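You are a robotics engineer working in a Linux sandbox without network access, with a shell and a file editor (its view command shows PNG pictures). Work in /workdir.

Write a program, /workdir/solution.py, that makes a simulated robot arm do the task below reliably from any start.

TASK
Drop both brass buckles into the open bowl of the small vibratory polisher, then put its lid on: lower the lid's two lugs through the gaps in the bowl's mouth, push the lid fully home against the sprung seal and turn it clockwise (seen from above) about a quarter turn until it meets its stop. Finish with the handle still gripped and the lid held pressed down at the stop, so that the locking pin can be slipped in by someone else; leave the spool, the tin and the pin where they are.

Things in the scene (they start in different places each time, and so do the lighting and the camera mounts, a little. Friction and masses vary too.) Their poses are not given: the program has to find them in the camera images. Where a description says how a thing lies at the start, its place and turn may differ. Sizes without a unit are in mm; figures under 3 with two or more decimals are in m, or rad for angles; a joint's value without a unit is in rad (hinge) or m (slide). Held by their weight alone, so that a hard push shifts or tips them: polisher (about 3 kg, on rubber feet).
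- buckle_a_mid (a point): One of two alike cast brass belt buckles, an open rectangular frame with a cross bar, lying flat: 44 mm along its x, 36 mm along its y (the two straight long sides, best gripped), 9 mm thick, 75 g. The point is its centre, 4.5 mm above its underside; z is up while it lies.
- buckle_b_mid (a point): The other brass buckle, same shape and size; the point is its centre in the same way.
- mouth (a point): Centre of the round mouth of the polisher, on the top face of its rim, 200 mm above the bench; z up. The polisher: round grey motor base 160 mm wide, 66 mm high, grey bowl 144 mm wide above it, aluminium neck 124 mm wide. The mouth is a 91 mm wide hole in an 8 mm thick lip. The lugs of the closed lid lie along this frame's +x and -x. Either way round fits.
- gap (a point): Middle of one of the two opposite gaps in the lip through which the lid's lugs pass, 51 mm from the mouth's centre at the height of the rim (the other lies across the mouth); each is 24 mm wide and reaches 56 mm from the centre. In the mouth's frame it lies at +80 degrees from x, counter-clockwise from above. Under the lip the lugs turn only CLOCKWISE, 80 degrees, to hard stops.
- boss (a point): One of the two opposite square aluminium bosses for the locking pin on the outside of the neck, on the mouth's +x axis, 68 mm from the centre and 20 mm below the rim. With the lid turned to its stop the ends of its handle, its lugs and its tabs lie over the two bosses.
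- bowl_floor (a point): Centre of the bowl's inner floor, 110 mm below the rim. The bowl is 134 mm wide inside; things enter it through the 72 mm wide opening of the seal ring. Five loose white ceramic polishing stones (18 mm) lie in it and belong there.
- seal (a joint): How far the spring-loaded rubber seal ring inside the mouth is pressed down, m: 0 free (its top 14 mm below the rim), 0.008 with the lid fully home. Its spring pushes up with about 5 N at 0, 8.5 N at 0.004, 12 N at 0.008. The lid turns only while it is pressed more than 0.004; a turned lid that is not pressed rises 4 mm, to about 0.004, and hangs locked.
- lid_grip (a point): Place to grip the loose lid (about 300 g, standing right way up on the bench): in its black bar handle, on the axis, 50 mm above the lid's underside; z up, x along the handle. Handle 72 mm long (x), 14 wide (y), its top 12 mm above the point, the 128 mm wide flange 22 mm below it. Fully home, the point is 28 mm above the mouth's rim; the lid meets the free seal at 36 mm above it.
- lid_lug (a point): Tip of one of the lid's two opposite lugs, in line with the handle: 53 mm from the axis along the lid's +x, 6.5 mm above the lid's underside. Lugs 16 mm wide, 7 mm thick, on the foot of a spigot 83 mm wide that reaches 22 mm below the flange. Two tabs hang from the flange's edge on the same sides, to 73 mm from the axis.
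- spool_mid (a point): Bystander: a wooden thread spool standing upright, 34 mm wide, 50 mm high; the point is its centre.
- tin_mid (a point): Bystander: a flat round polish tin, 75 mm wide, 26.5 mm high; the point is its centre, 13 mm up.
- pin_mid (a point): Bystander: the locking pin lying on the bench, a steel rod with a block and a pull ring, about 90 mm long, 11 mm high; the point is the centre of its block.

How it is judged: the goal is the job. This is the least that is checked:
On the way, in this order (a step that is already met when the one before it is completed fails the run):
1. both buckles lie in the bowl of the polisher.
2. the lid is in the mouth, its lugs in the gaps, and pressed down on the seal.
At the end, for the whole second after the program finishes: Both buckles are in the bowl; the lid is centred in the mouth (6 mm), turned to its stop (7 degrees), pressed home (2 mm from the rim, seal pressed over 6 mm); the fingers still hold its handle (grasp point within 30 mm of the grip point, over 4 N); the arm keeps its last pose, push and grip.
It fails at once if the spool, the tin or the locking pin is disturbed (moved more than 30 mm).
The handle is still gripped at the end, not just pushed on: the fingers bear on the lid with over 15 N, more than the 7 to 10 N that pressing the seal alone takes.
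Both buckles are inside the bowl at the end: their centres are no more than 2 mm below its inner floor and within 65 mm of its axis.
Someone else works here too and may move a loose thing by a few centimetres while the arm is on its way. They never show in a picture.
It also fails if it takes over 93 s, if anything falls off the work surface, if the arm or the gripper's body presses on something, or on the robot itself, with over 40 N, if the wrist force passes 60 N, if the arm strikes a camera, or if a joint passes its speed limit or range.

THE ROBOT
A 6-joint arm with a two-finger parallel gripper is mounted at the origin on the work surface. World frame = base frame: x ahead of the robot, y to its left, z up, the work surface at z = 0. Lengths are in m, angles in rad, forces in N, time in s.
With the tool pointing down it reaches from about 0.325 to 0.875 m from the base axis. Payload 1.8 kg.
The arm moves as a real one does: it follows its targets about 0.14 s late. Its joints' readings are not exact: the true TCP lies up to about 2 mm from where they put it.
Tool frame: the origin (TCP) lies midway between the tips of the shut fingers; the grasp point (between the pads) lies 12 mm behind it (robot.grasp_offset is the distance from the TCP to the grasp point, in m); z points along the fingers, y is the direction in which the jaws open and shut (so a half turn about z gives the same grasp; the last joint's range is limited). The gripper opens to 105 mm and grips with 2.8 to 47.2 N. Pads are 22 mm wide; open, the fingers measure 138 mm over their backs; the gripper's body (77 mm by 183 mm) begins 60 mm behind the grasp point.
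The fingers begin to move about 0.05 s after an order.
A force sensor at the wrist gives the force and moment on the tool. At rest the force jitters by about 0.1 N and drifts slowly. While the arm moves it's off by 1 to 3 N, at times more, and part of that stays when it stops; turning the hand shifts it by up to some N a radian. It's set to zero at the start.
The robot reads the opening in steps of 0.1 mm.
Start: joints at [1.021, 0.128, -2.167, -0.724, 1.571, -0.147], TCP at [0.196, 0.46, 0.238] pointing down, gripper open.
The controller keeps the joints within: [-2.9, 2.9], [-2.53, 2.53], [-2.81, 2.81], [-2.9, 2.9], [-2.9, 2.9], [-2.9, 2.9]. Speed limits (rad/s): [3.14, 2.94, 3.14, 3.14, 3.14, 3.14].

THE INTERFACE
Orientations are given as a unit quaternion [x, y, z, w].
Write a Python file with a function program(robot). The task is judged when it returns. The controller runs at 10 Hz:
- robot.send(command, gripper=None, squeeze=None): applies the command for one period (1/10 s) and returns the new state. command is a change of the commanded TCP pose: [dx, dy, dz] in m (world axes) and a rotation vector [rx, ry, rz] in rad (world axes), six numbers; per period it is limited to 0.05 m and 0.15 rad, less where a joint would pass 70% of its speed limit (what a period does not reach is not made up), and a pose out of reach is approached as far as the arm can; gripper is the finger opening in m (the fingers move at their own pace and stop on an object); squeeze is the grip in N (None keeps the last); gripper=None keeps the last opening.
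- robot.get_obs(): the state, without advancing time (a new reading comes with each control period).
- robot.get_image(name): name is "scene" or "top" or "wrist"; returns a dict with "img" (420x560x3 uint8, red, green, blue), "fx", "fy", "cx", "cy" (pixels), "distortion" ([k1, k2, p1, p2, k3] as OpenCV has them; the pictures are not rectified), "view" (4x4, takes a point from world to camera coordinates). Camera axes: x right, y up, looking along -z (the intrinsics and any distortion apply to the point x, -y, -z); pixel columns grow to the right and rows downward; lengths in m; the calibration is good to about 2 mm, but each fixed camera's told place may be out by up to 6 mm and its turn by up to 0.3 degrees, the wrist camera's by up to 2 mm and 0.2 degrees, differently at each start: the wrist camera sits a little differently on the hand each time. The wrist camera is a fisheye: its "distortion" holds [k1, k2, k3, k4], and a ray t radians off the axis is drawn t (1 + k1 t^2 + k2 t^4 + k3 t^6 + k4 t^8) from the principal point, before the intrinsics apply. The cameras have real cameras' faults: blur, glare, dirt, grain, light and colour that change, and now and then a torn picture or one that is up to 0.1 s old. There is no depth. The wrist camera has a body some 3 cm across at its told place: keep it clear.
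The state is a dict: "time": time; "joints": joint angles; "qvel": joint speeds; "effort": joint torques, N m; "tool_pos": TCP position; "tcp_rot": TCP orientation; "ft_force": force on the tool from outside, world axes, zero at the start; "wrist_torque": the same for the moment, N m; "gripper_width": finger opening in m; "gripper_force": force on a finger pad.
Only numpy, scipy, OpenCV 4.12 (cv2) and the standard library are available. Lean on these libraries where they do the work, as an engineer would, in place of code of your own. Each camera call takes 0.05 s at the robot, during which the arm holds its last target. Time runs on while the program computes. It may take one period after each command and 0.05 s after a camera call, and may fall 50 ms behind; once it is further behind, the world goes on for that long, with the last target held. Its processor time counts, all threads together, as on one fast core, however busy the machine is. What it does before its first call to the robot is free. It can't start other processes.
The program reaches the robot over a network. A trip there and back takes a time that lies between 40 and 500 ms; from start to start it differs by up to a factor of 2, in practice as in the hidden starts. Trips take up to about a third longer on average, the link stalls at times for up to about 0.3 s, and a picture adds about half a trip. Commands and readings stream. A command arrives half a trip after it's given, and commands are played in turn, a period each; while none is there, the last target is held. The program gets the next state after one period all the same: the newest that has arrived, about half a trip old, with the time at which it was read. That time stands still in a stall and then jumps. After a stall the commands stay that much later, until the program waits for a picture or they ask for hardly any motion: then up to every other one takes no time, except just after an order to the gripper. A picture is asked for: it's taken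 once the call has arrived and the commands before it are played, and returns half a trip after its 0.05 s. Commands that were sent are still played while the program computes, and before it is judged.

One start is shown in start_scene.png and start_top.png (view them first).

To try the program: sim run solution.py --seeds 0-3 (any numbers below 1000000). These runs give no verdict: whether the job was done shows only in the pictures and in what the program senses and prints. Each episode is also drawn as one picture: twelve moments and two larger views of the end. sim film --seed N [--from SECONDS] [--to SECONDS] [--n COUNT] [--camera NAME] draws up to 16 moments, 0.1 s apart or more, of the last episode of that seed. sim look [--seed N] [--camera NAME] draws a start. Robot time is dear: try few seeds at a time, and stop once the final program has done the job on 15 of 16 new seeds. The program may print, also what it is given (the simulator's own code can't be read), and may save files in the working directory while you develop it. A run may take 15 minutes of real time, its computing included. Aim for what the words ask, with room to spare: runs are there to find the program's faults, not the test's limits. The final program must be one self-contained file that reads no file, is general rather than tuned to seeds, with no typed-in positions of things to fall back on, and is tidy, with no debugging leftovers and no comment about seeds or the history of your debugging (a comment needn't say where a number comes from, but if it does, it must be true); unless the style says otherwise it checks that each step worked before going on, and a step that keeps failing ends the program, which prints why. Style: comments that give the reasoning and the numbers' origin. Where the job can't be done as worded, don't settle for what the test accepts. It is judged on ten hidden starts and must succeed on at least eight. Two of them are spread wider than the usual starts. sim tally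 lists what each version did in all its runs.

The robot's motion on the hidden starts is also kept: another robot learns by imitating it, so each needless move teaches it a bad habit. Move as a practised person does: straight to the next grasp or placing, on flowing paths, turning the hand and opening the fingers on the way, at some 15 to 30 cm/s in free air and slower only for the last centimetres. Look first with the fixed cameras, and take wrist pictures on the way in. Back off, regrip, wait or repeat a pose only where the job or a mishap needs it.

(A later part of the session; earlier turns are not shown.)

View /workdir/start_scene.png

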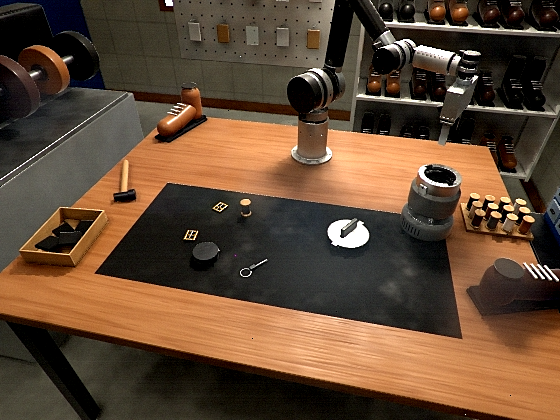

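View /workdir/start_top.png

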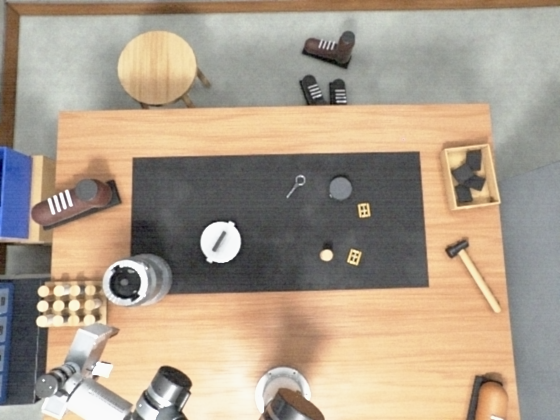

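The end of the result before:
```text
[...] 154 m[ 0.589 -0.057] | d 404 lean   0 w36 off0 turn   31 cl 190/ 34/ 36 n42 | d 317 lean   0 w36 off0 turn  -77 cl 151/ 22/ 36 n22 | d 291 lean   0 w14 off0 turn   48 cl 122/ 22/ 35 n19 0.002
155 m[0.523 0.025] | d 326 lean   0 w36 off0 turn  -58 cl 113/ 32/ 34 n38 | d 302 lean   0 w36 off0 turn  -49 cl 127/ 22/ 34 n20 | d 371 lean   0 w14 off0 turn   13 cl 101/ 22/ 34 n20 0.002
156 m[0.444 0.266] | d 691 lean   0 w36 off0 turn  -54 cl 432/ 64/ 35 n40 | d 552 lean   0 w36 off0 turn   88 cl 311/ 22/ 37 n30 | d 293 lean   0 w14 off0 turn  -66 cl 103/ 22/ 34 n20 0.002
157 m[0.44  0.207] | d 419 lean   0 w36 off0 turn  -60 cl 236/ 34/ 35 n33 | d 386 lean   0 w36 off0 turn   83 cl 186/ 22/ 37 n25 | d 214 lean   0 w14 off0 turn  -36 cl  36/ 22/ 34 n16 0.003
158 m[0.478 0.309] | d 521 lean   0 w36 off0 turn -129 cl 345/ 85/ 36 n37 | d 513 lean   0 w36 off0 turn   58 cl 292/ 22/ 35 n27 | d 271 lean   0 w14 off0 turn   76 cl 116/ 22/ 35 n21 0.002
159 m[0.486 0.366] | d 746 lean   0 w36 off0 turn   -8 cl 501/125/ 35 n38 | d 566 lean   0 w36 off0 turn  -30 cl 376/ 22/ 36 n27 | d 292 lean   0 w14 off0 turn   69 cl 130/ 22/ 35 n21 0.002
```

```bash
cd /workdir; time sim run dev.py --seeds 1-1;  sim run dev.py --seeds 102-102
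cat > an.py <<'E'
import pickle,sys,numpy as np,glob
from scipy.spatial.transform import Rotation as R
np.set_printoptions(precision=4,suppress=True,linewidth=200)
def load(f):
    L=pickle.load(open(f,'rb'));p=L['pics'][0][2]['tool_pos']+np.cumsum([s[0][:3] for s in L['steps']],0);L['cmd']=p;L['yaw']=np.degrees(1.168+np.cumsum([s[0][5] for s in L['steps']]));return L
def yaw(o): m=R.from_quat(o['tcp_rot']).as_matrix();return np.degrees(np.arctan2(m[1,0],m[0,0]))
def finds(L):
    for i,n,z,S,*_ in L['finds']:
        c,_,o,k=L['pics'][i];print(f"{o['time']:6.2f} k{k} {c:5} {n[:6]:6} z{z:.3f} hy{yaw(o):6.0f}",'; '.join(f"{p[0]*1e3:.1f} {p[1]*1e3:.1f} {(np.degrees(p[2])+90)%180-90:.1f} s{s:.2f}" for p,s in S[:3]))
    for n in L['notes']:print(n)
def steps(L,a,b):
    for k in range(len(L['steps']))[a:b]:
        c,g,o=L['steps'][k];print(k,f"{o['time']:.2f}",(L['cmd'][k]*1e3).round(1),(o['tool_pos']*1e3).round(1),f"{L['yaw'][k]:.1f} {yaw(o):.1f}",o['ft_force'].round(1),o['wrist_torque'].round(2),f"{o['gripper_width']*1e3:.1f} {o['gripper_force']:.0f}",g.get('gripper',''))
if __name__=='__main__':
    L=load(sorted(glob.glob('d/r*.pkl'))[int(sys.argv[1])]);finds(L)
    if len(sys.argv)>2:steps(L,int(sys.argv[2]),int(sys.argv[3]) if len(sys.argv)>3 else None)
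E
python3 an.py 0 0; python3 an.py 1
```

```text
seed 1: ran (31.58 s, 0.28 s of it while the program computed)
  peaks (forces smoothed over 0.04 s; joint_speed as a share of its limit): {'wrist_N': 21.04, 'joint_speed': 0.36}
  printed:
    /workdir/d/r219913897.pkl
seed 1 drawn, picture: /workdir/pics/film_3_1.png
1 run
seed 102: ran (30.56 s, 0.29 s of it while the program computed)
  peaks (forces smoothed over 0.04 s; joint_speed as a share of its limit): {'wrist_N': 21.25, 'joint_speed': 0.3}; upsets: ['buckle_a was moved 26 mm at 3.2 s']
  printed:
    /workdir/d/r219951769.pkl
seed 102 drawn, picture: /workdir/pics/film_4_102.png
1 run
  0.11 k0 top   polish z0.200 hy    67 521.6 333.3 -58.5 s0.91; 511.4 284.1 -12.8 s0.38; 420.5 -560.9 -5.0 s0.26
  0.11 k0 top   lid    z0.028 hy    67 473.4 98.6 -52.9 s0.92; 529.8 385.3 -77.7 s0.42; 528.5 318.1 24.5 s0.37
  0.11 k0 top   buckle z0.006 hy    67 488.7 -103.2 -72.6 s0.82; 529.1 -278.1 31.3 s0.81; 529.2 317.8 -8.1 s0.38
  4.04 k35 wrist buckle z0.006 hy    31 528.5 -285.4 31.3 s0.92; 494.4 -301.0 21.5 s0.26
  8.19 k75 wrist polish z0.200 hy    31 521.5 329.0 -58.4 s0.89; 468.1 398.6 20.1 s0.19
  9.22 k84 wrist buckle z0.204 hy    31 551.8 304.6 -31.4 s0.39
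  9.22 k84 wrist polish z0.200 hy    31 521.9 328.8 -58.7 s0.88; 592.1 282.7 -37.6 s0.14
 11.88 k109 wrist buckle z0.006 hy   107 490.5 -112.2 -73.2 s0.88; 458.0 -121.7 18.8 s0.27
 15.43 k143 wrist polish z0.200 hy   107 523.8 325.9 -59.0 s0.87; 585.3 397.9 -2.2 s0.13
 16.53 k152 wrist buckle z0.204 hy   107 495.1 374.9 51.3 s0.32
 16.53 k152 wrist polish z0.200 hy   107 523.9 326.1 -58.9 s0.85; 583.3 398.9 51.7 s0.21
 18.27 k168 wrist lid    z0.028 hy   127 475.6 90.8 -53.2 s0.91; 429.3 36.0 -83.3 s0.28
 19.42 k178 wrist lid    z0.028 hy   127 474.6 90.0 -51.8 s0.88; 434.3 47.3 -81.9 s0.28
(75, 'mouth', array([0.5215, 0.329 , 2.1222]), array([0., 0.]))
(84, 'mouth', array([0.5219, 0.3288, 2.1196]), array([0., 0.]))
(143, 'mouth', array([0.5226, 0.3288, 2.1171]), array([-0.0006,  0.0004]))
(152, 'mouth', array([0.5244, 0.3286, 2.1157]), array([-0.002 ,  0.0013]))
(178, 'mouth', array([0.5245, 0.3286, 2.1157]), array([-0.0021,  0.0014]))
0 0.49 [197.3 455.9 237. ] [195.7 459.5 237.6] 66.7 66.9 [-0.  -0.3 -0.2] [ 0. -0.  0.] 105.4 0 0.05399999999999999
1 0.59 [202.1 445.3 235.3] [195.7 459.5 237.8] 66.2 66.9 [-0.1  0.  -0.3] [-0.    0.01  0.  ] 95.0 0 None
2 0.69 [210.1 427.5 232.5] [198.  457.6 239.6] 65.4 66.9 [-0.1  1.2 -0.2] [0.07 0.01 0.01] 76.9 0 None
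3 0.79 [221.  403.6 228.7] [203.2 446.  237.5] 64.2 66.4 [-0.4  0.8 -0. ] [0.03 0.02 0.01] 59.1 0 None
4 0.89 [232.2 378.7 224.8] [211.5 427.4 234.3] 63.0 65.5 [-0.2  0.2 -0.1] [0.04 0.01 0.  ] 54.7 0 None
5 0.99 [243.5 353.8 220.8] [222.2 404.7 231.1] 61.8 64.4 [ 0.  -0.1  0. ] [0.01 0.   0.  ] 54.1 0 None
6 1.09 [254.7 328.9 216.9] [233.6 380.2 227.7] 60.6 63.2 [-1.1  0.7  0.3] [-0.  0.  0.] 53.9 0 None
7 1.18 [266.  304.  212.9] [244.1 357.5 224.3] 59.4 62.1 [-1.1  0.  -0.4] [-0.    0.    0.01] 53.9 0 None
8 1.28 [277.2 279.2 209. ] [255.5 332.6 220.4] 58.2 60.9 [0.3 0.6 0.4] [-0.  0.  0.] 53.9 0 None
9 1.39 [288.5 254.3 205. ] [267.9 305.6 216.2] 57.0 59.6 [ 0.8  0.5 -0.3] [-0.01  0.   -0.  ] 53.9 0 None
10 1.47 [299.7 229.4 201.1] [276.4 287.  213.2] 55.8 58.7 [ 0.4  1.  -0.8] [-0.   -0.01 -0.01] 53.9 0 None
11 1.58 [311.  204.5 197.1] [289.8 257.9 208.7] 54.6 57.3 [-0.5  1.  -0.8] [0.   0.01 0.  ] 53.9 0 None
12 1.69 [322.2 179.6 193.2] [302.1 230.9 204.5] 53.4 56.0 [-0.5 -0.2 -0.2] [ 0.  0. -0.] 53.9 0 None
13 1.79 [333.5 154.7 189.2] [313.5 206.  200.7] 52.2 54.8 [-1.3  1.   0.4] [0. 0. 0.] 53.9 0 None
14 1.89 [344.7 129.9 185.3] [325.3 181.2 198.7] 51.0 53.5 [-0.4  0.1  1.1] [ 0.01 -0.    0.  ] 53.9 0 None
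15 1.99 [356.  105.  181.3] [337.2 156.3 196.3] 49.8 52.3 [-0.4  0.3 -0. ] [-0.    0.01  0.01] 53.9 0 None
16 2.08 [367.2  80.1 177.4] [347.6 133.3 192.7] 48.6 51.2 [0.8 1.  0.1] [-0.   -0.   -0.01] 53.9 0 None
17 2.19 [378.5  55.2 173.4] [359.7 106.2 188.1] 47.4 49.9 [ 0.9  1.5 -0.3] [-0.   -0.01  0.  ] 53.9 0 None
18 2.28 [389.7  30.3 169.5] [368.   83.1 182.9] 46.2 48.8 [1.2 0.4 1.1] [-0.01 -0.01  0.01] 53.9 0 None
19 2.39 [401.    5.4 165.5] [376.4  57.4 176.2] 45.0 47.5 [-0.1  0.5  0.5] [ 0.01  0.03 -0.01] 53.9 0 None
20 2.49 [412.2 -19.4 161.6] [387.5  33.5 172.7] 43.8 46.4 [0.2 0.8 0. ] [0.01 0.   0.02] 53.9 0 None
21 2.59 [423.5 -44.3 157.6] [398.9   8.9 169. ] 42.6 45.1 [-0.1  1.   0. ] [ 0.01 -0.    0.01] 53.9 0 None
22 2.69 [434.7 -69.2 153.7] [410.1 -15.9 165.1] 41.4 43.9 [-0.3 -0.4  0.6] [ 0. -0.  0.] 53.9 0 None
23 2.78 [446.  -94.1 149.7] [420.5 -38.6 161.5] 40.2 42.8 [-0.2  0.4  1.6] [-0.   -0.01 -0.  ] 53.9 0 None
24 2.89 [ 457.2 -119.   145.8] [432.8 -65.5 157.4] 39.0 41.5 [-0.6  0.5  0.3] [0. 0. 0.] 53.9 0 None
25 2.99 [ 468.5 -143.9  141.8] [444.3 -90.4 153.7] 37.7 40.3 [-1.2 -0.2 -0.3] [ 0.01 -0.01 -0.01] 53.9 0 None
26 3.09 [ 479.7 -168.7  137.9] [ 456.5 -115.6  150.9] 36.5 39.1 [-0.6  0.2 -1.2] [0.01 0.02 0.  ] 53.9 0 None
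27 3.18 [ 491.  -193.6  133.9] [ 468.1 -138.9  148.6] 35.3 38.0 [-0.2 -0.  -0. ] [ 0.01  0.   -0.  ] 53.9 0 None
28 3.28 [ 502.2 -218.5  129.8] [ 479.3 -163.8  144.8] 34.1 36.8 [ 0.1  0.5 -0.6] [ 0.   -0.    0.01] 53.9 0 None
29 3.38 [ 513.3 -242.9  124.6] [ 490.6 -188.8  141. ] 33.0 35.6 [-0.3 -1.1 -0.5] [ 0.   -0.   -0.01] 53.9 0 None
30 3.48 [ 521.5 -261.1  116.3] [ 501.9 -213.7  137.1] 32.1 34.4 [ 0.2  0.1 -0.4] [-0.01  0.   -0.01] 53.9 0 None
31 3.59 [ 526.1 -271.3  103.9] [ 513.6 -239.3  131.6] 31.6 33.1 [-0.3 -0.4 -1. ] [-0.02 -0.02  0.  ] 53.9 0 None
32 3.69 [ 528.3 -276.2   86.4] [ 521.4 -257.5  123.1] 31.3 32.2 [-0.6 -1.1  0. ] [-0.05 -0.03  0.01] 53.9 0 None
33 3.79 [ 529.  -277.7   74.5] [ 524.8 -267.8  109.1] 31.3 31.7 [ 0.4 -0.2  0.3] [-0.02 -0.01  0.  ] 53.9 0 None
34 3.89 [ 529.1 -278.1   70.5] [ 527.1 -273.4   93.3] 31.3 31.4 [-0.5 -0.7 -0.3] [-0.02 -0.02 -0.  ] 53.9 0 None
35 4.14 [ 529.1 -278.2   66.9] [ 528.6 -276.4   73. ] 31.3 31.3 [-0.2  0.2 -0.1] [ 0.   -0.01  0.01] 53.9 0 None
36 4.24 [ 529.  -279.7   56.4] [ 529.8 -277.4   73.2] 31.3 31.3 [-0.3  0.   0.3] [ 0.   -0.01  0.  ] 53.9 0 None
37 4.34 [ 528.7 -283.7   39.2] [ 530.8 -278.7   69.9] 31.3 31.3 [-0.1 -0.2  1. ] [-0.   -0.    0.01] 53.9 0 None
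38 4.44 [ 528.5 -285.4   21.6] [ 530.9 -280.7   58.8] 31.3 31.3 [-0.4 -0.3  1.2] [ 0.02 -0.02  0.  ] 53.9 0 None
39 4.54 [ 528.5 -285.4   10.9] [ 530.  -283.4   41.4] 31.3 31.3 [ 0.3 -0.2  0.9] [-0.01 -0.    0.  ] 53.9 0 None
40 4.64 [ 528.5 -285.4    6.3] [ 528.6 -284.3   23.2] 31.3 31.2 [ 0.5 -0.4 -0.2] [-0.02 -0.01 -0.  ] 53.9 0 None
41 4.74 [ 528.5 -285.4    2.5] [ 527.5 -284.    10.8] 31.3 31.2 [ 0.2 -0.1 -0.6] [0.   0.01 0.01] 53.9 0 None
42 4.84 [ 528.5 -285.4    2.5] [ 528.1 -284.4    6.1] 31.3 31.2 [-0.2 -0.  -0.2] [-0.01 -0.    0.  ] 53.9 0 0.0
43 4.93 [ 528.5 -285.4    2.5] [ 528.9 -285.     4.6] 31.3 31.3 [-0.5 -0.1  0. ] [-0.   -0.01 -0.01] 45.0 0 
44 5.04 [ 528.5 -285.4    2.5] [ 529.1 -285.1    4.4] 31.3 31.3 [-0.4  0.  -0.4] [-0.   -0.02 -0.01] 35.4 25 
45 5.14 [ 528.5 -285.3    6.4] [ 529.1 -285.1    4.4] 31.3 31.3 [-0.3 -0.3 -0.5] [-0. -0. -0.] 35.4 25 None
46 5.24 [ 528.5 -285.3   18.2] [ 529.1 -285.1    4.4] 31.3 31.3 [-0.7 -0.1 -0.6] [ 0.   -0.02  0.  ] 35.4 25 None
47 5.34 [ 528.5 -284.8   37.7] [ 529.2 -285.2    6.2] 31.3 31.3 [-0.7 -0.3 -1.7] [0.   0.01 0.  ] 35.4 25 None
48 5.44 [ 528.5 -281.6   62.3] [ 530.2 -285.9   17.8] 31.3 31.3 [-0.  0. -2.] [ 0. -0.  0.] 35.4 25 None
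49 5.53 [ 528.4 -273.3   79.8] [ 531.3 -286.7   36.9] 31.3 31.3 [ 0.3 -0.3 -0.7] [-0.02 -0.02  0.01] 35.4 25 None
50 5.64 [ 528.2 -257.8   92.4] [ 531.  -286.4   63.2] 31.3 31.0 [ 0.4 -0.6 -0.8] [-0.06  0.02 -0.  ] 35.4 25 None
51 5.74 [ 527.9 -233.4  102.5] [ 530.9 -280.    83.2] 31.3 30.8 [-0.7 -0.2 -0.4] [-0.06  0.    0.01] 35.4 25 None
52 5.84 [ 527.6 -207.   110.8] [ 530.6 -264.1   96.3] 31.3 30.7 [ 0.  -0.9 -0.4] [-0.06  0.01  0.  ] 35.4 25 None
53 5.94 [ 527.4 -180.4  118.7] [ 530.5 -240.8  105.9] 31.3 30.7 [-0.8 -0.4 -1. ] [-0.02 -0.   -0.01] 35.4 25 None
54 6.04 [ 527.1 -153.9  126.6] [ 530.6 -214.6  114.3] 31.3 30.7 [-0.3 -0.9 -0.1] [-0.01  0.01  0.  ] 35.4 25 None
55 6.13 [ 526.8 -127.4  134.5] [ 530.7 -190.   121.6] 31.3 30.7 [ 0.4  0.4 -0.9] [ 0.01  0.02 -0.  ] 35.4 25 None
56 6.24 [ 526.5 -100.8  142.3] [ 530.9 -161.   130.2] 31.3 30.7 [-0.6  0.6 -0.1] [ 0.01  0.01 -0.  ] 35.4 25 None
57 6.34 [526.2 -74.3 150.2] [ 531.  -134.3  138.1] 31.3 30.7 [-1.3 -0.  -1.5] [ 0.01  0.   -0.01] 35.4 25 None
58 6.44 [525.9 -47.7 158.1] [ 531.1 -107.5  146.1] 31.3 30.7 [ 0.3  0.1 -0.8] [ 0.   -0.01  0.  ] 35.4 25 None
59 6.54 [525.6 -21.2 166. ] [531.2 -80.7 154.1] 31.3 30.7 [-0.6  0.4 -0.7] [-0.01  0.01  0.01] 35.4 25 None
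60 6.64 [525.3   5.3 173.9] [531.3 -54.  162.1] 31.3 30.7 [-0.8 -0.7 -0.7] [-0.    0.01 -0.  ] 35.4 25 None
61 6.74 [525.   31.9 181.8] [530.6 -27.  169.5] 31.3 30.7 [-0.2 -1.3  0.3] [-0.01 -0.   -0.01] 35.4 25 None
62 6.84 [524.7  58.4 189.7] [527.6   0.1 175. ] 31.3 30.7 [-0.5  0.5 -2.1] [ 0.   -0.01 -0.01] 35.4 25 None
63 6.94 [524.4  84.9 197.6] [526.   26.9 181.4] 31.3 30.7 [-1.1  0.5 -0.6] [-0.    0.01  0.  ] 35.4 25 None
64 7.04 [524.1 111.5 205.4] [526.2  53.4 189.5] 31.3 30.7 [ 0.1  0.3 -0.9] [-0.01 -0.   -0.  ] 35.4 25 None
65 7.13 [523.8 138.  213.3] [526.3  77.7 196.7] 31.3 30.7 [-0.9  1.   0.1] [-0.    0.02  0.  ] 35.4 25 None
66 7.24 [523.5 164.6 221. ] [526.3 106.5 205.2] 31.3 30.7 [-0.5 -0.8 -1.7] [-0.   -0.01  0.01] 35.4 25 None
67 7.34 [523.2 191.4 228. ] [526.4 133.1 213. ] 31.3 30.8 [-1.3 -0.4 -0.7] [-0.   -0.01 -0.  ] 35.4 25 None
68 7.44 [522.9 218.4 234. ] [526.4 159.7 220.8] 31.3 30.8 [-0.4  0.2  0.1] [-0.01  0.   -0.  ] 35.4 25 None
69 7.54 [522.6 245.6 239.2] [526.6 186.6 230.3] 31.3 30.8 [-1.3 -0.5 -0.5] [-0.01  0.01 -0.  ] 35.4 25 None
70 7.63 [522.3 272.9 243.9] [527.  211.5 238.8] 31.3 30.8 [-1.1 -0.3 -0.4] [-0.01  0.02 -0.  ] 35.4 25 None
71 7.73 [522.  299.2 247. ] [527.  238.7 244.7] 31.3 30.8 [-1.  -0.8  0.6] [-0.02  0.01 -0.01] 35.4 25 None
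72 7.84 [521.8 318.7 245.4] [526.8 268.  249.2] 31.3 30.8 [-1.2  0.9  0.1] [-0.  0. -0.] 35.4 25 None
73 7.94 [521.7 329.7 241.6] [526.8 293.  251.6] 31.3 30.9 [0.2 0.  0.8] [ 0.03 -0.   -0.  ] 35.4 25 None
74 8.03 [521.6 333.3 240. ] [526.2 310.5 250.1] 31.3 30.9 [-0.9  0.9 -0.5] [ 0.04 -0.01  0.01] 35.4 25 None
75 8.29 [521.6 333.1 237.1] [522.6 331.7 240.6] 31.3 31.2 [-0.8  0.3 -0.7] [0.01 0.   0.  ] 35.4 25 None
76 8.39 [521.6 331.3 228.8] [522.3 332.6 240.7] 31.3 31.2 [-0.4 -0.4 -0.6] [-0.01  0.01 -0.  ] 35.4 25 None
77 8.48 [521.5 329.  216.4] [522.8 333.  239.4] 31.3 31.2 [-0.6 -0.1 -1.5] [-0.02  0.05  0.  ] 35.4 25 None
78 8.59 [521.5 329.  207.9] [524.3 333.7 233.1] 31.3 31.2 [-0.3  0.5 -0.2] [ 0.   -0.03  0.01] 35.4 25 None
79 8.69 [521.5 329.  205. ] [522.2 332.7 220.1] 31.3 31.3 [-0.6 -0.3 -1.5] [-0.    0.    0.01] 35.4 25 None
80 8.79 [521.5 329.  205. ] [521.1 332.1 210. ] 31.3 31.4 [-0.  -0.  -1.4] [-0. -0.  0.] 35.4 25 
81 8.89 [521.5 329.  205. ] [520.6 331.9 205.8] 31.3 31.4 [-0.4 -0.5 -1.2] [-0. -0.  0.] 35.4 25 0.05399999999999999
82 8.99 [521.5 329.  205. ] [520.9 332.  205.9] 31.3 31.5 [-0.3  0.1  0. ] [ 0.   -0.01 -0.  ] 45.7 0 
83 9.09 [521.5 329.  205. ] [520.7 331.9 205.7] 31.3 31.5 [-0.5 -0.1 -0. ] [-0.01 -0.    0.  ] 53.1 0 
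84 9.33 [521.3 327.1 208.3] [521.5 330.  205.3] 31.6 31.3 [-0.3  0.   0.2] [ 0.   -0.01  0.01] 53.9 0 0.05399999999999999
85 9.43 [520.9 320.8 217.3] [521.9 329.3 205.3] 32.7 31.4 [-0.3  0.2  0.1] [ 0.   -0.01 -0.  ] 53.9 0 None
86 9.53 [519.9 307.8 225.9] [522.4 326.9 207.7] 35.0 31.9 [-0.6  0.5 -0.7] [ 0.02 -0.02  0.  ] 53.9 0 None
87 9.63 [518.3 287.6 229.4] [521.6 319.7 215.7] 38.5 33.3 [-0.7  0.3 -0.4] [ 0.03 -0.01 -0.  ] 53.9 0 None
88 9.73 [516.6 264.6 229.9] [521.3 306.7 225.2] 42.6 35.8 [0.3 0.4 0.7] [ 0.03 -0.    0.  ] 53.9 0 None
89 9.83 [514.8 241.6 229.6] [519.7 287.3 229.6] 46.6 39.2 [0.3 0.  0.9] [ 0.03 -0.    0.  ] 53.9 0 None
90 9.93 [513.1 218.6 227.9] [516.5 266.2 229.1] 50.7 42.7 [-0.7  0.1 -0.6] [ 0.    0.02 -0.01] 53.9 0 None
91 10.03 [511.4 195.9 223.6] [514.6 241.2 228.6] 54.7 47.0 [ 0.3 -0.3 -0. ] [ 0.   -0.01  0.01] 53.9 0 None
92 10.13 [509.7 173.5 217. ] [513.  218.4 226.9] 58.6 51.0 [ 0.5 -0.2  0.6] [ 0.   -0.01  0.  ] 53.9 0 None
93 10.22 [508.  151.4 209.4] [511.5 197.6 223.3] 62.5 54.7 [ 0.4 -0.1  1.2] [-0.01 -0.01  0.01] 53.9 0 None
94 10.33 [506.3 129.3 201.7] [509.7 173.4 216.6] 66.4 58.9 [ 0.9 -0.7 -0. ] [-0.01 -0.01  0.  ] 53.9 0 None
95 10.43 [504.6 107.1 194. ] [508.  153.  209.6] 70.3 62.5 [-0.  -0.1  0.5] [ 0. -0.  0.] 53.9 0 None
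96 10.53 [502.9  85.  186.3] [506.2 129.1 201.9] 74.2 66.7 [ 0.2 -0.6 -0.7] [0.   0.   0.01] 53.9 0 None
97 10.62 [501.3  62.9 178.5] [505.  108.9 196.9] 78.1 70.3 [ 1.4 -0.3 -1.3] [-0.01 -0.    0.01] 53.9 0 None
98 10.73 [499.6  40.8 170.8] [503.7  85.  190.9] 82.0 74.5 [-0.4 -0.  -0.2] [ 0.01 -0.    0.  ] 53.9 0 None
99 10.83 [497.9  18.7 163.1] [502.1  62.9 183.3] 85.9 78.4 [-1.1  1.5  0.4] [0.01 0.01 0.  ] 53.9 0 None
100 10.93 [496.2  -3.5 155.3] [500.6  42.6 176. ] 89.8 82.0 [0.7 0.3 0.5] [ 0.02  0.01 -0.  ] 53.9 0 None
101 11.03 [494.5 -25.6 147.6] [498.8  18.6 167.5] 93.7 86.2 [-0.6 -0.3  1.1] [-0.   -0.01 -0.01] 53.9 0 None
102 11.13 [492.9 -47.7 139.8] [497.3  -3.5 159.8] 97.6 90.1 [0.1 0.7 0.1] [ 0.01  0.01 -0.01] 53.9 0 None
103 11.23 [491.2 -69.5 131.1] [495.7 -25.7 152.1] 101.4 94.0 [0.2 1.2 0.6] [ 0.01  0.01 -0.  ] 53.9 0 None
104 11.33 [489.9 -87.1 119.9] [494.1 -47.8 144.2] 104.5 97.9 [0.1 1.8 0.2] [ 0.01  0.02 -0.  ] 53.9 0 None
105 11.43 [489.1 -97.2 104.8] [492.8 -68.8 135.5] 106.3 101.4 [-0.5 -0.4 -0.5] [-0.01  0.01 -0.  ] 53.9 0 None
106 11.53 [ 488.8 -101.6   86.2] [492.  -84.6 125.5] 107.1 104.0 [ 0.3 -0.9 -0.2] [-0.03  0.01  0.  ] 53.9 0 None
107 11.63 [ 488.7 -102.8   74.5] [491.5 -96.4 109.7] 107.3 105.9 [-0.5 -0.2  0.6] [-0.02  0.    0.  ] 53.9 0 None
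108 11.73 [ 488.7 -103.2   70.5] [ 490.2 -101.2   92. ] 107.4 106.8 [ 0.5 -0.4 -0.3] [-0.01  0.01 -0.01] 53.9 0 None
109 11.97 [ 488.7 -103.4   66.8] [ 488.9 -102.8   72.9] 107.4 107.3 [ 0.2  0.1 -0.1] [-0.    0.01 -0.01] 53.9 0 None
110 12.07 [ 489.1 -105.2   56.4] [ 490.1 -103.3   73.4] 107.2 107.3 [0.5 0.6 0.1] [ 0.    0.01 -0.01] 53.9 0 None
111 12.17 [ 490.  -110.1   39.3] [ 491.  -103.6   70.5] 107.0 107.4 [0.4 1.1 0.6] [ 0.04 -0.01 -0.01] 53.9 0 None
112 12.27 [ 490.5 -112.2   21.7] [ 490.2 -105.2   59.5] 106.8 107.3 [0.6 1.2 0.2] [ 0.02 -0.   -0.  ] 53.9 0 None
113 12.38 [ 490.5 -112.2   10.9] [ 487.2 -107.6   39.9] 106.8 107.0 [ 0.  -0.2 -0.2] [-0.    0.01 -0.  ] 53.9 0 None
114 12.47 [ 490.5 -112.2    6.3] [ 485.8 -109.1   21.8] 106.8 106.9 [-0.2  0.2 -0.5] [-0.01  0.   -0.  ] 53.9 0 None
115 12.57 [ 490.5 -112.2    2.5] [ 484.6 -109.2    9.4] 106.8 106.8 [ 0.2  0.7 -0.2] [ 0.02  0.03 -0.01] 53.9 0 None
116 12.68 [ 490.5 -112.2    2.5] [ 486.5 -109.9    4.9] 106.8 106.8 [0.4 0.7 0.6] [ 0.01  0.   -0.01] 53.9 0 0.0
117 12.78 [ 490.5 -112.2    2.5] [ 488.8 -110.9    3.8] 106.8 106.8 [0.2 0.4 0.1] [ 0.01 -0.   -0.  ] 43.7 0 
118 12.88 [ 490.5 -112.2    2.5] [ 489.9 -111.3    3.8] 106.8 106.8 [ 0.4  0.6 -0.9] [ 0.    0.01 -0.02] 35.4 25 
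< truncated lines 150-194 >
...4.2 150.7 190.8] 125.9 123.3 [0.9 1.7 0.6] [-0.    0.01 -0.01] 44.0 0 None
164 17.82 [474.3 103.  126.3] [480.9 133.6 174.8] 126.7 124.8 [0.6 0.9 0. ] [-0.01  0.02 -0.01] 44.0 0 None
165 17.93 [473.6  99.8 108.2] [477.9 117.  153.9] 127.0 126.1 [0.8 1.4 0.1] [-0.04  0.03 -0.01] 44.0 0 None
166 18.03 [473.4  98.9  97.2] [475.9 107.7 133.2] 127.1 126.8 [ 0.4  0.8 -0. ] [-0.03  0.01 -0.02] 44.0 0 None
167 18.13 [473.4  98.6  93.5] [474.1 103.6 114.4] 127.1 127.1 [ 0.2  1.1 -0.4] [-0.02  0.02 -0.01] 44.0 0 None
168 18.38 [473.4  98.3  89.5] [473.4 101.2  97.1] 127.1 127.3 [0.5 0.5 0.2] [ 0.01  0.02 -0.01] 44.0 0 None
169 18.48 [474.2  95.7  78.3] [474.7 100.4  97. ] 127.0 127.3 [0.2 0.6 0.8] [ 0.    0.01 -0.  ] 44.0 0 None
170 18.57 [475.5  91.1  60.9] [475.9  99.3  93.5] 126.9 127.2 [-0.3  0.6  1.4] [ 0.03  0.01 -0.  ] 44.0 0 None
171 18.68 [475.6  90.8  48.1] [477.   96.2  81.4] 126.8 127.1 [0.6 0.1 0.6] [ 0.01  0.01 -0.01] 44.0 0 None
172 18.77 [475.6  90.8  42.4] [476.9  92.9  64.7] 126.8 126.9 [-0.4  1.1  0.4] [-0.01 -0.   -0.01] 44.0 0 None
173 18.88 [475.6  90.8  38.5] [475.2  91.7  49.9] 126.8 126.9 [ 0.   0.5 -0. ] [-0.    0.01 -0.01] 44.0 0 None
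174 18.97 [475.6  90.8  38.5] [474.6  91.5  42.9] 126.8 126.9 [ 0.2  0.7 -0.4] [ 0.    0.02 -0.02] 44.0 0 0.0
175 19.07 [475.6  90.8  38.5] [474.8  91.4  39.8] 126.8 126.9 [ 0.3  0.3 -0.3] [ 0.    0.   -0.01] 33.7 0 
176 19.18 [475.6  90.8  38.5] [475.3  91.5  39.9] 126.8 126.9 [0.2 4.2 2.1] [ 0.47 -0.06  0.01] 15.6 0 
177 19.27 [475.6  90.8  38.5] [475.3  91.4  39.9] 126.8 126.9 [ 0.5  0.6 -1.5] [-0.02 -0.01 -0.01] 13.8 45 
178 19.52 [475.6  90.8  42.3] [475.3  91.4  39.9] 126.8 126.9 [-0.6  0.7  2.2] [-0.03  0.21 -0.01] 13.8 45 None
179 19.62 [475.6  90.8  53.6] [475.4  91.4  39.9] 126.8 126.9 [-0.4  0.8  1.6] [-0.03  0.15 -0.01] 13.8 45 None
180 19.72 [475.7  91.   72.5] [473.8  91.4  40.7] 126.8 126.9 [-0.5  0.7 -4.2] [ 0.01  0.07 -0.01] 13.8 45 None
181 19.82 [475.9  92.2  98.4] [473.3  91.3  50.7] 126.8 126.9 [ 1.   0.2 -4.1] [-0.   -0.   -0.02] 13.8 45 None
182 19.92 [476.8  96.3 125.3] [472.7  91.3  69.3] 126.7 126.9 [ 0.5  0.4 -3.4] [-0.   -0.04 -0.01] 13.8 45 None
183 20.02 [478.4 104.2 151.2] [472.7  91.3  93.9] 126.5 126.7 [-0.4  0.7 -4. ] [-0.02  0.02 -0.01] 13.8 45 None
184 20.12 [480.6 114.5 176.3] [475.8  93.  122. ] 126.3 126.3 [-0.5  0.8 -2.9] [-0.07 -0.01 -0.01] 13.8 45 None
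185 20.22 [482.9 125.5 201.1] [478.4  99.8 148.8] 126.0 126.0 [-0.1  1.6 -2.3] [-0.04  0.   -0.  ] 13.8 45 None
186 20.32 [485.3 137.1 225.6] [480.7 109.5 173.8] 125.7 125.7 [ 0.2  0.2 -3.3] [-0.02  0.01 -0.01] 13.8 45 None
187 20.42 [488.2 150.9 247.9] [483.2 120.4 198.2] 125.4 125.5 [ 0.8  1.2 -3.7] [-0.   -0.   -0.01] 13.8 45 None
188 20.52 [491.5 166.7 262. ] [486.1 132.3 222.3] 125.0 125.2 [ 0.4  0.7 -2.3] [-0.02  0.01 -0.01] 13.8 45 None
189 20.61 [496.1 188.6 270.4] [489.4 144.9 242.4] 124.5 124.9 [-0.3 -0.9 -2.6] [-0.02 -0.01 -0.  ] 13.8 45 None
190 20.72 [501.6 214.8 274.6] [493.6 162.8 259.2] 123.9 124.4 [ 1.3 -0.2 -3. ] [-0.03 -0.05 -0.  ] 13.8 45 None
191 20.82 [507.1 241.2 277.4] [498.4 184.1 271.3] 123.3 123.8 [-0.1 -0.4 -2.3] [-0.05  0.01 -0.  ] 13.8 45 None
192 20.92 [512.6 267.6 279.8] [504.1 209.2 277.4] 122.6 123.3 [-0.3 -0.7 -3.1] [-0.02  0.02 -0.01] 13.8 45 None
193 21.02 [517.8 292.4 280.6] [509.5 235.3 279.3] 122.1 122.7 [ 0.4  0.4 -2.6] [ 0.    0.01 -0.01] 13.8 45 None
194 21.11 [521.5 309.8 277. ] [514.7 259.1 280.7] 121.6 122.2 [ 0.5  1.2 -2.8] [ 0.    0.01 -0.01] 13.8 45 None
195 21.21 [523.6 320.1 267.9] [520.  283.  280.9] 121.4 121.7 [-0.2  1.4 -2.9] [ 0.07 -0.01 -0.  ] 13.8 45 None
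196 21.31 [524.7 325.1 255.8] [523.2 300.7 276.5] 121.3 121.3 [ 0.6  1.2 -2.2] [ 0.1  -0.05 -0.01] 13.8 45 None
197 21.42 [525.  326.6 249.9] [523.9 312.7 265.5] 121.2 121.1 [ 0.5  1.2 -2.5] [ 0.05  0.01 -0.  ] 13.8 45 None
198 21.52 [525.1 327.1 247.8] [525.3 320.5 256.1] 121.2 121.1 [-0.1  1.1 -3.9] [ 0.06  0.   -0.02] 13.8 45 None
199 21.62 [525.2 327.5 245.9] [526.5 324.7 251.3] 121.2 121.1 [-0.   0.7 -3.4] [ 0.02  0.01 -0.  ] 13.8 45 None
200 21.71 [525.2 327.5 244.9] [527.3 326.8 250.6] 121.2 121.2 [ 0.1  0.6 -2.6] [ 0.02  0.   -0.01] 13.8 45 
201 21.81 [525.2 327.5 243.9] [527.9 328.1 250.8] 121.2 121.2 [ 0.5  0.5 -2.4] [ 0.02  0.   -0.01] 13.8 45 
202 21.92 [525.2 327.5 242.9] [527.1 328.3 248.6] 121.2 121.2 [-0.1  0.6 -2.8] [ 0.    0.01 -0.01] 13.8 45 
203 22.02 [525.2 327.5 241.9] [526.3 328.1 246.3] 121.2 121.2 [ 0.1  0.7 -3.3] [ 0.01  0.02 -0.01] 13.8 45 
204 22.11 [525.2 327.5 240.9] [526.  328.1 244.8] 121.2 121.2 [ 0.5  0.9 -3.1] [ 0.    0.02 -0.02] 13.8 45 
205 22.22 [525.2 327.5 239.9] [525.8 328.1 243.3] 121.2 121.2 [ 0.4  0.7 -2.7] [ 0.01  0.02 -0.01] 13.8 45 
206 22.32 [525.2 327.5 238.9] [525.6 328.  242.1] 121.2 121.2 [ 0.6  0.2 -2.8] [ 0.02  0.01 -0.01] 13.8 45 
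207 22.42 [525.2 327.5 237.9] [525.6 328.  240.9] 121.2 121.2 [ 0.3  0.6 -2.8] [ 0.    0.02 -0.02] 13.8 45 
208 22.51 [525.2 327.5 236.9] [525.5 328.  240. ] 121.2 121.2 [ 0.3  0.5 -2.8] [ 0.    0.02 -0.02] 13.8 45 
209 22.62 [525.2 327.5 235.9] [525.5 328.  238.8] 121.2 121.2 [ 0.5  0.8 -2.6] [-0.    0.01 -0.01] 13.8 45 
210 22.72 [525.2 327.5 234.9] [525.5 328.  237.8] 121.2 121.2 [ 0.2  0.5 -2.8] [ 0.01  0.01 -0.01] 13.8 45 
211 22.82 [525.2 327.5 233.9] [525.5 328.  236.8] 121.2 121.2 [ 0.5  0.5 -2.6] [ 0.    0.02 -0.01] 13.8 45 
212 22.91 [525.2 327.5 232.9] [525.5 328.  235.9] 121.2 121.2 [ 0.5  0.8 -2.8] [ 0.    0.02 -0.01] 13.8 45 
213 23.02 [525.2 327.5 231.9] [525.5 328.  234.8] 121.2 121.2 [ 0.5  0.9 -2.8] [ 0.01  0.02 -0.  ] 13.8 45 
214 23.11 [525.2 327.5 230.9] [525.5 328.  233.9] 121.2 121.2 [ 0.3  0.9 -3. ] [ 0.01  0.02 -0.01] 13.8 45 
215 23.22 [525.2 327.5 229.9] [525.5 328.  232.9] 121.2 121.2 [ 0.8  0.5 -2.9] [ 0.01  0.01 -0.01] 13.8 45 
216 23.31 [525.2 327.5 228.9] [525.5 328.  231.9] 121.2 121.2 [ 0.4  0.4 -2.8] [ 0.    0.01 -0.01] 13.8 45 
217 23.42 [525.2 327.5 227.9] [525.5 328.  230.8] 121.2 121.2 [ 0.4  0.7 -2.7] [-0.    0.01 -0.02] 13.8 45 
218 23.51 [525.2 327.5 226.9] [525.5 328.  229.9] 121.2 121.2 [ 0.5  0.6 -2.8] [ 0.01  0.01 -0.02] 13.8 45 
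219 23.62 [525.2 327.5 225.9] [525.5 328.  228.8] 121.2 121.2 [ 0.4  0.5 -2.6] [ 0.02  0.02 -0.01] 13.8 45 
220 23.72 [525.2 327.5 224.9] [525.5 328.  227.8] 121.2 121.2 [ 0.2  0.4 -3. ] [ 0.01  0.01 -0.01] 13.8 45 
221 23.82 [525.2 327.5 223.9] [525.5 328.  226.8] 121.2 121.2 [ 0.2  0.4 -2.7] [ 0.01  0.01 -0.01] 13.8 45 
222 23.92 [525.2 327.5 222.9] [525.5 328.  225.9] 121.2 121.2 [-0.6  0.1 -0.1] [-0.13  0.26 -0.02] 13.8 45 
223 24.02 [525.2 327.5 221.9] [525.8 328.1 225.6] 121.2 121.2 [-1.9 -0.1  1.9] [-0.33  0.62 -0.01] 13.8 45 
224 24.12 [525.2 327.5 220.9] [525.8 328.1 224.7] 121.2 121.2 [-1.9 -0.5  2.6] [-0.32  0.63 -0.01] 13.8 45 
225 24.22 [525.2 327.5 219.9] [525.8 328.1 223.6] 121.2 121.2 [-2.3 -0.1  3.9] [-0.33  0.65 -0.02] 13.8 45 
226 24.31 [525.2 327.5 218.9] [525.9 328.1 222.7] 121.2 121.2 [-2.1 -0.6  4.7] [-0.34  0.68 -0.  ] 13.8 45 
227 24.42 [525.2 327.5 217.9] [525.9 328.1 221.6] 121.2 121.2 [-2.4 -0.5  5.5] [-0.35  0.7  -0.02] 13.8 45 
228 24.52 [525.2 327.5 216.9] [525.9 328.2 220.6] 121.2 121.2 [-2.7 -0.5  6.1] [-0.42  0.81 -0.02] 13.8 45 
229 24.62 [525.2 327.5 215.9] [525.9 328.2 219.7] 121.2 121.2 [-3.4 -1.   6.9] [-0.49  0.93 -0.01] 13.8 45 
230 24.72 [525.2 327.5 214.9] [526.  328.2 218.9] 121.2 121.2 [-3.8 -0.9  7.8] [-0.53  1.06 -0.02] 13.8 45 
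231 24.82 [525.2 327.5 213.9] [526.  328.2 218. ] 121.2 121.2 [-4.4 -1.5  8.7] [-0.6   1.17 -0.02] 13.8 45 
232 24.92 [525.2 327.5 212.9] [526.5 328.5 217.9] 121.2 121.2 [-6.2 -2.1 14.1] [-0.87  1.69 -0.02] 13.8 45 
233 25.02 [525.2 327.5 212.9] [527.  328.7 217.8] 121.2 121.2 [-6.5 -2.9 17.2] [-0.97  1.88 -0.01] 13.8 45 
234 25.12 [525.2 327.5 212.9] [527.5 328.9 217.8] 121.2 121.2 [-6.9 -2.9 19.5] [-1.05  2.01 -0.02] 13.8 45 
235 25.22 [525.2 327.5 212.9] [527.6 328.9 217.8] 121.2 121.2 [-6.9 -2.6 19.4] [-1.06  2.02 -0.02] 13.8 45 
236 25.32 [525.2 327.5 212.9] [527.6 328.9 217.8] 121.2 121.2 [-6.7 -2.8 19.6] [-1.05  2.01 -0.01] 13.8 45 
237 25.41 [525.2 327.5 212.9] [527.6 328.9 217.8] 121.2 121.2 [-6.9 -2.8 19.3] [-1.06  2.03 -0.03] 13.8 45 
238 25.52 [525.2 327.5 212.9] [527.6 328.9 217.8] 121.2 121.2 [-7.1 -2.8 19.6] [-1.06  2.03 -0.01] 13.8 45 
239 25.61 [525.1 327.4 212.9] [527.6 328.9 217.8] 117.8 121.2 [-7.  -2.6 19.8] [-1.08  2.03 -0.01] 13.8 45 
240 25.72 [525.  327.4 212.9] [527.7 329.  217.9] 114.3 120.3 [-2.7 -1.7 16.4] [-0.78  1.19  0.24] 13.8 45 
241 25.81 [525.  327.4 212.9] [527.9 329.  218.1] 110.9 117.9 [-0.1 -0.8 14.4] [-0.65  0.54  0.25] 13.8 45 
242 25.92 [524.9 327.3 212.9] [528.  329.1 218.2] 107.5 114.4 [ 1.2 -1.2 13.9] [-0.63  0.37  0.24] 13.8 45 
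243 26.02 [524.8 327.3 212.9] [528.  329.1 218.2] 104.0 111.1 [ 0.7 -1.2 14. ] [-0.63  0.38  0.24] 13.8 45 
244 26.12 [524.7 327.3 212.9] [528.  329.1 218.2] 100.6 107.6 [ 0.9 -1.5 13.6] [-0.61  0.42  0.24] 13.8 45 
245 26.22 [524.7 327.3 212.9] [528.  329.1 218.2] 97.2 104.2 [ 1.1 -1.3 13.8] [-0.63  0.43  0.23] 13.8 45 
246 26.32 [524.6 327.3 212.9] [528.  329.1 218.2] 93.7 100.7 [ 1.3 -1.3 13.7] [-0.64  0.41  0.23] 13.8 45 
247 26.42 [524.5 327.3 212.9] [528.  329.1 218.2] 90.3 97.3 [ 0.5 -1.7 13.7] [-0.64  0.39  0.25] 13.8 45 
248 26.52 [524.4 327.3 212.9] [527.9 329.  218.1] 86.8 93.9 [ 1.2 -1.4 16.3] [-0.64  0.49  0.26] 13.8 45 
249 26.62 [524.3 327.3 212.9] [527.9 329.  218.1] 83.4 90.4 [ 0.8 -1.2 16.2] [-0.63  0.53  0.27] 13.8 45 
250 26.72 [524.3 327.3 212.9] [527.9 329.  218.1] 80.0 87.0 [ 0.3 -1.4 17. ] [-0.63  0.54  0.27] 13.8 45 
251 26.82 [524.2 327.3 212.9] [527.9 329.  218.1] 76.5 83.6 [ 0.5 -2.  17.3] [-0.65  0.51  0.27] 13.8 45 
252 26.92 [524.1 327.3 212.9] [527.9 329.  218.1] 73.1 80.1 [ 0.6 -1.4 18.1] [-0.66  0.52  0.29] 13.8 45 
253 27.02 [524.  327.4 212.9] [527.9 329.  218.1] 69.7 76.7 [ 1.1 -1.6 18.3] [-0.69  0.51  0.3 ] 13.8 45 
254 27.12 [524.  327.4 212.9] [527.9 329.  218.1] 66.2 73.2 [ 0.8 -2.1 18.6] [-0.71  0.5   0.28] 13.8 45 
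255 27.22 [523.9 327.4 212.9] [527.9 329.  218. ] 62.8 69.8 [ 1.2 -1.8 18. ] [-0.62  0.45  0.29] 13.8 45 
256 27.31 [523.8 327.5 212.9] [527.8 329.  218. ] 59.3 66.6 [ 0.5 -2.  18.6] [-0.62  0.56  0.3 ] 13.8 45 
257 27.41 [523.7 327.5 212.9] [527.8 329.  218. ] 55.9 63.2 [ 0.5 -1.5 19. ] [-0.6   0.58  0.31] 13.8 45 
258 27.51 [523.7 327.6 212.9] [527.8 329.  218. ] 52.5 59.8 [ 0.8 -1.9 19.6] [-0.6   0.56  0.3 ] 13.8 45 
259 27.62 [523.6 327.6 212.9] [527.8 329.  217.9] 49.0 56.0 [ 0.5 -1.3 19.1] [-0.52  0.54  0.31] 13.8 45 
260 27.72 [523.6 327.6 212.9] [527.7 329.  217.9] 48.5 52.6 [-1.4 -1.8 19.9] [-0.63  0.84  0.35] 13.8 45 
261 27.81 [523.6 327.6 212.9] [527.7 329.  217.8] 47.9 50.1 [-1.9 -2.  20.2] [-0.56  0.8   0.34] 13.8 45 
262 27.91 [523.6 327.6 212.9] [527.6 329.  217.8] 47.3 48.8 [-1.7 -2.  20. ] [-0.58  0.84  0.35] 13.8 45 
263 28.01 [523.6 327.6 212.9] [527.6 329.  217.8] 46.7 48.0 [-1.5 -2.  20.3] [-0.58  0.84  0.34] 13.8 45 
264 28.12 [523.6 327.6 212.9] [527.6 329.  217.8] 46.2 47.3 [-1.5 -1.9 20.5] [-0.57  0.85  0.34] 13.8 45 
265 28.22 [523.6 327.7 212.9] [527.6 329.  217.8] 45.6 46.8 [-1.6 -1.5 20.2] [-0.57  0.84  0.34] 13.8 45 
266 28.31 [523.6 327.7 212.9] [527.6 329.  217.8] 45.0 46.2 [-1.6 -1.8 20.3] [-0.57  0.83  0.33] 13.8 45 
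267 28.42 [523.5 327.7 212.9] [527.6 329.  217.8] 44.4 45.6 [-1.4 -2.  20.2] [-0.57  0.81  0.34] 13.8 45 
268 28.52 [523.5 327.7 212.9] [527.6 329.  217.8] 43.9 45.0 [-1.1 -2.1 20.5] [-0.56  0.79  0.33] 13.8 45 
269 28.61 [523.5 327.7 212.9] [527.6 329.  217.8] 43.3 44.5 [-1.1 -2.1 20.3] [-0.55  0.77  0.33] 13.8 45 
270 28.72 [523.5 327.7 212.9] [527.7 329.  217.8] 42.7 43.9 [-1.  -1.8 20.3] [-0.53  0.71  0.33] 13.8 45 
271 28.82 [523.5 327.7 212.9] [527.7 329.  217.8] 42.2 43.3 [-0.7 -1.5 20. ] [-0.52  0.65  0.32] 13.8 45 
272 28.91 [523.5 327.7 212.9] [527.7 329.  217.8] 41.6 42.8 [-0.5 -1.6 20.1] [-0.48  0.6   0.33] 13.8 45 
273 29.02 [523.5 327.7 212.9] [527.7 329.  217.8] 41.0 42.2 [-0.  -1.2 19.8] [-0.45  0.54  0.39] 13.8 45 
274 29.11 [523.5 327.7 212.9] [527.5 329.2 217.8] 40.4 41.7 [ 0.3 -1.4 19.4] [-0.52  0.41  0.49] 13.8 45 
275 29.22 [523.5 327.8 212.9] [527.3 329.6 217.8] 39.9 41.1 [-0.2 -1.1 19.6] [-0.48  0.45  0.5 ] 13.8 45 
276 29.32 [523.5 327.8 212.9] [527.1 329.8 217.8] 39.3 40.6 [-0.6 -0.4 19.6] [-0.27  0.54  0.58] 13.8 45 
277 29.41 [523.5 327.8 212.9] [527.  330.  217.8] 38.7 40.1 [-1.5  0.8 19.5] [-0.15  0.65  0.65] 13.8 45 
278 29.51 [523.4 327.8 212.9] [526.9 330.2 217.8] 38.1 39.6 [-1.6  0.6 19.3] [-0.16  0.65  0.78] 13.8 45 
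279 29.61 [523.4 327.8 212.9] [526.9 330.2 217.8] 37.6 39.1 [-1.1  0.2 19.1] [-0.22  0.49  1.01] 14.0 46 
280 29.72 [523.4 327.8 212.9] [526.8 330.3 217.8] 37.6 38.5 [-1.   0.2 18.8] [-0.25  0.41  1.21] 14.0 46 
281 29.82 [523.4 327.8 212.9] [526.8 330.3 217.8] 37.6 38.1 [-1.1 -0.1 18.2] [-0.28  0.37  1.32] 14.1 47 
282 29.92 [523.4 327.8 212.9] [526.8 330.3 217.8] 37.6 37.9 [-1.8 -0.9 18.8] [-0.35  0.51  1.03] 14.1 46 
283 30.02 [523.4 327.8 212.9] [526.8 330.3 217.8] 37.6 37.9 [-2.1 -0.7 18.1] [-0.35  0.51  1.04] 14.1 46 
284 30.11 [523.4 327.8 212.9] [526.8 330.3 217.8] 37.6 37.9 [-2.1 -0.8 18.6] [-0.35  0.53  1.04] 14.1 46 
285 30.22 [523.4 327.8 212.9] [526.8 330.3 217.8] 37.6 37.9 [-2.1 -0.7 18.5] [-0.35  0.52  1.05] 14.1 46 
  0.09 k0 top   polish z0.200 hy    67 570.7 5.6 61.7 s0.93; 328.0 560.6 -53.8 s0.27; 455.6 -276.1 1.2 s0.22
  0.09 k0 top   lid    z0.028 hy    67 580.0 322.4 -58.6 s0.91; 587.6 -0.9 -57.8 s0.35; 610.9 -481.1 0.3 s0.27
  0.09 k0 top   buckle z0.006 hy    67 574.4 -120.2 47.5 s0.83; 537.8 -320.7 -76.6 s0.82; 521.3 -20.5 -67.2 s0.42
  4.26 k37 wrist buckle z0.006 hy   103 504.8 -314.1 -77.5 s0.87; 538.5 -311.1 10.3 s0.21
  4.37 k37 wrist buckle z0.006 hy   103 504.6 -313.7 -76.4 s0.87; 538.6 -311.3 10.1 s0.24
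  7.59 k68 wrist polish z0.200 hy   103 563.3 2.9 62.8 s0.89; 623.6 77.6 -0.1 s0.10
  8.61 k77 wrist buckle z0.204 hy   104 547.3 42.8 -11.0 s0.33
  8.61 k77 wrist polish z0.200 hy   104 562.7 3.7 61.3 s0.87; 498.2 1.4 -7.8 s0.11
 10.72 k97 wrist buckle z0.006 hy    48 566.1 -121.1 47.5 s0.88; 596.8 -137.7 -39.9 s0.31
 13.83 k125 wrist polish z0.200 hy    47 561.9 3.3 61.6 s0.89; 633.3 -65.4 60.2 s0.18
 14.87 k134 wrist buckle z0.204 hy    47 598.4 20.0 13.4 s0.24
 14.87 k134 wrist polish z0.200 hy    47 562.3 4.3 62.0 s0.84; 612.6 -41.1 12.3 s0.13
 17.08 k155 wrist lid    z0.028 hy   121 571.9 320.3 -59.9 s0.87; 519.3 268.2 65.3 s0.24
 18.11 k164 wrist lid    z0.028 hy   120 573.0 321.4 -60.7 s0.81; 537.9 264.1 1.2 s0.23
(68, 'mouth', array([0.5633, 0.0029, 1.0964]), array([0., 0.]))
(77, 'mouth', array([0.5628, 0.0037, 1.0829]), array([0., 0.]))
(125, 'mouth', array([0.5626, 0.0038, 1.0754]), array([-0.0001, -0.0001]))
(134, 'mouth', array([0.5629, 0.0043, 1.0783]), array([-0.0005,  0.0003]))
(164, 'mouth', array([0.5628, 0.0043, 1.0783]), array([-0.0005,  0.0002]))

real	0m35.531s
user	0m0.026s
sys	0m0.004s
```

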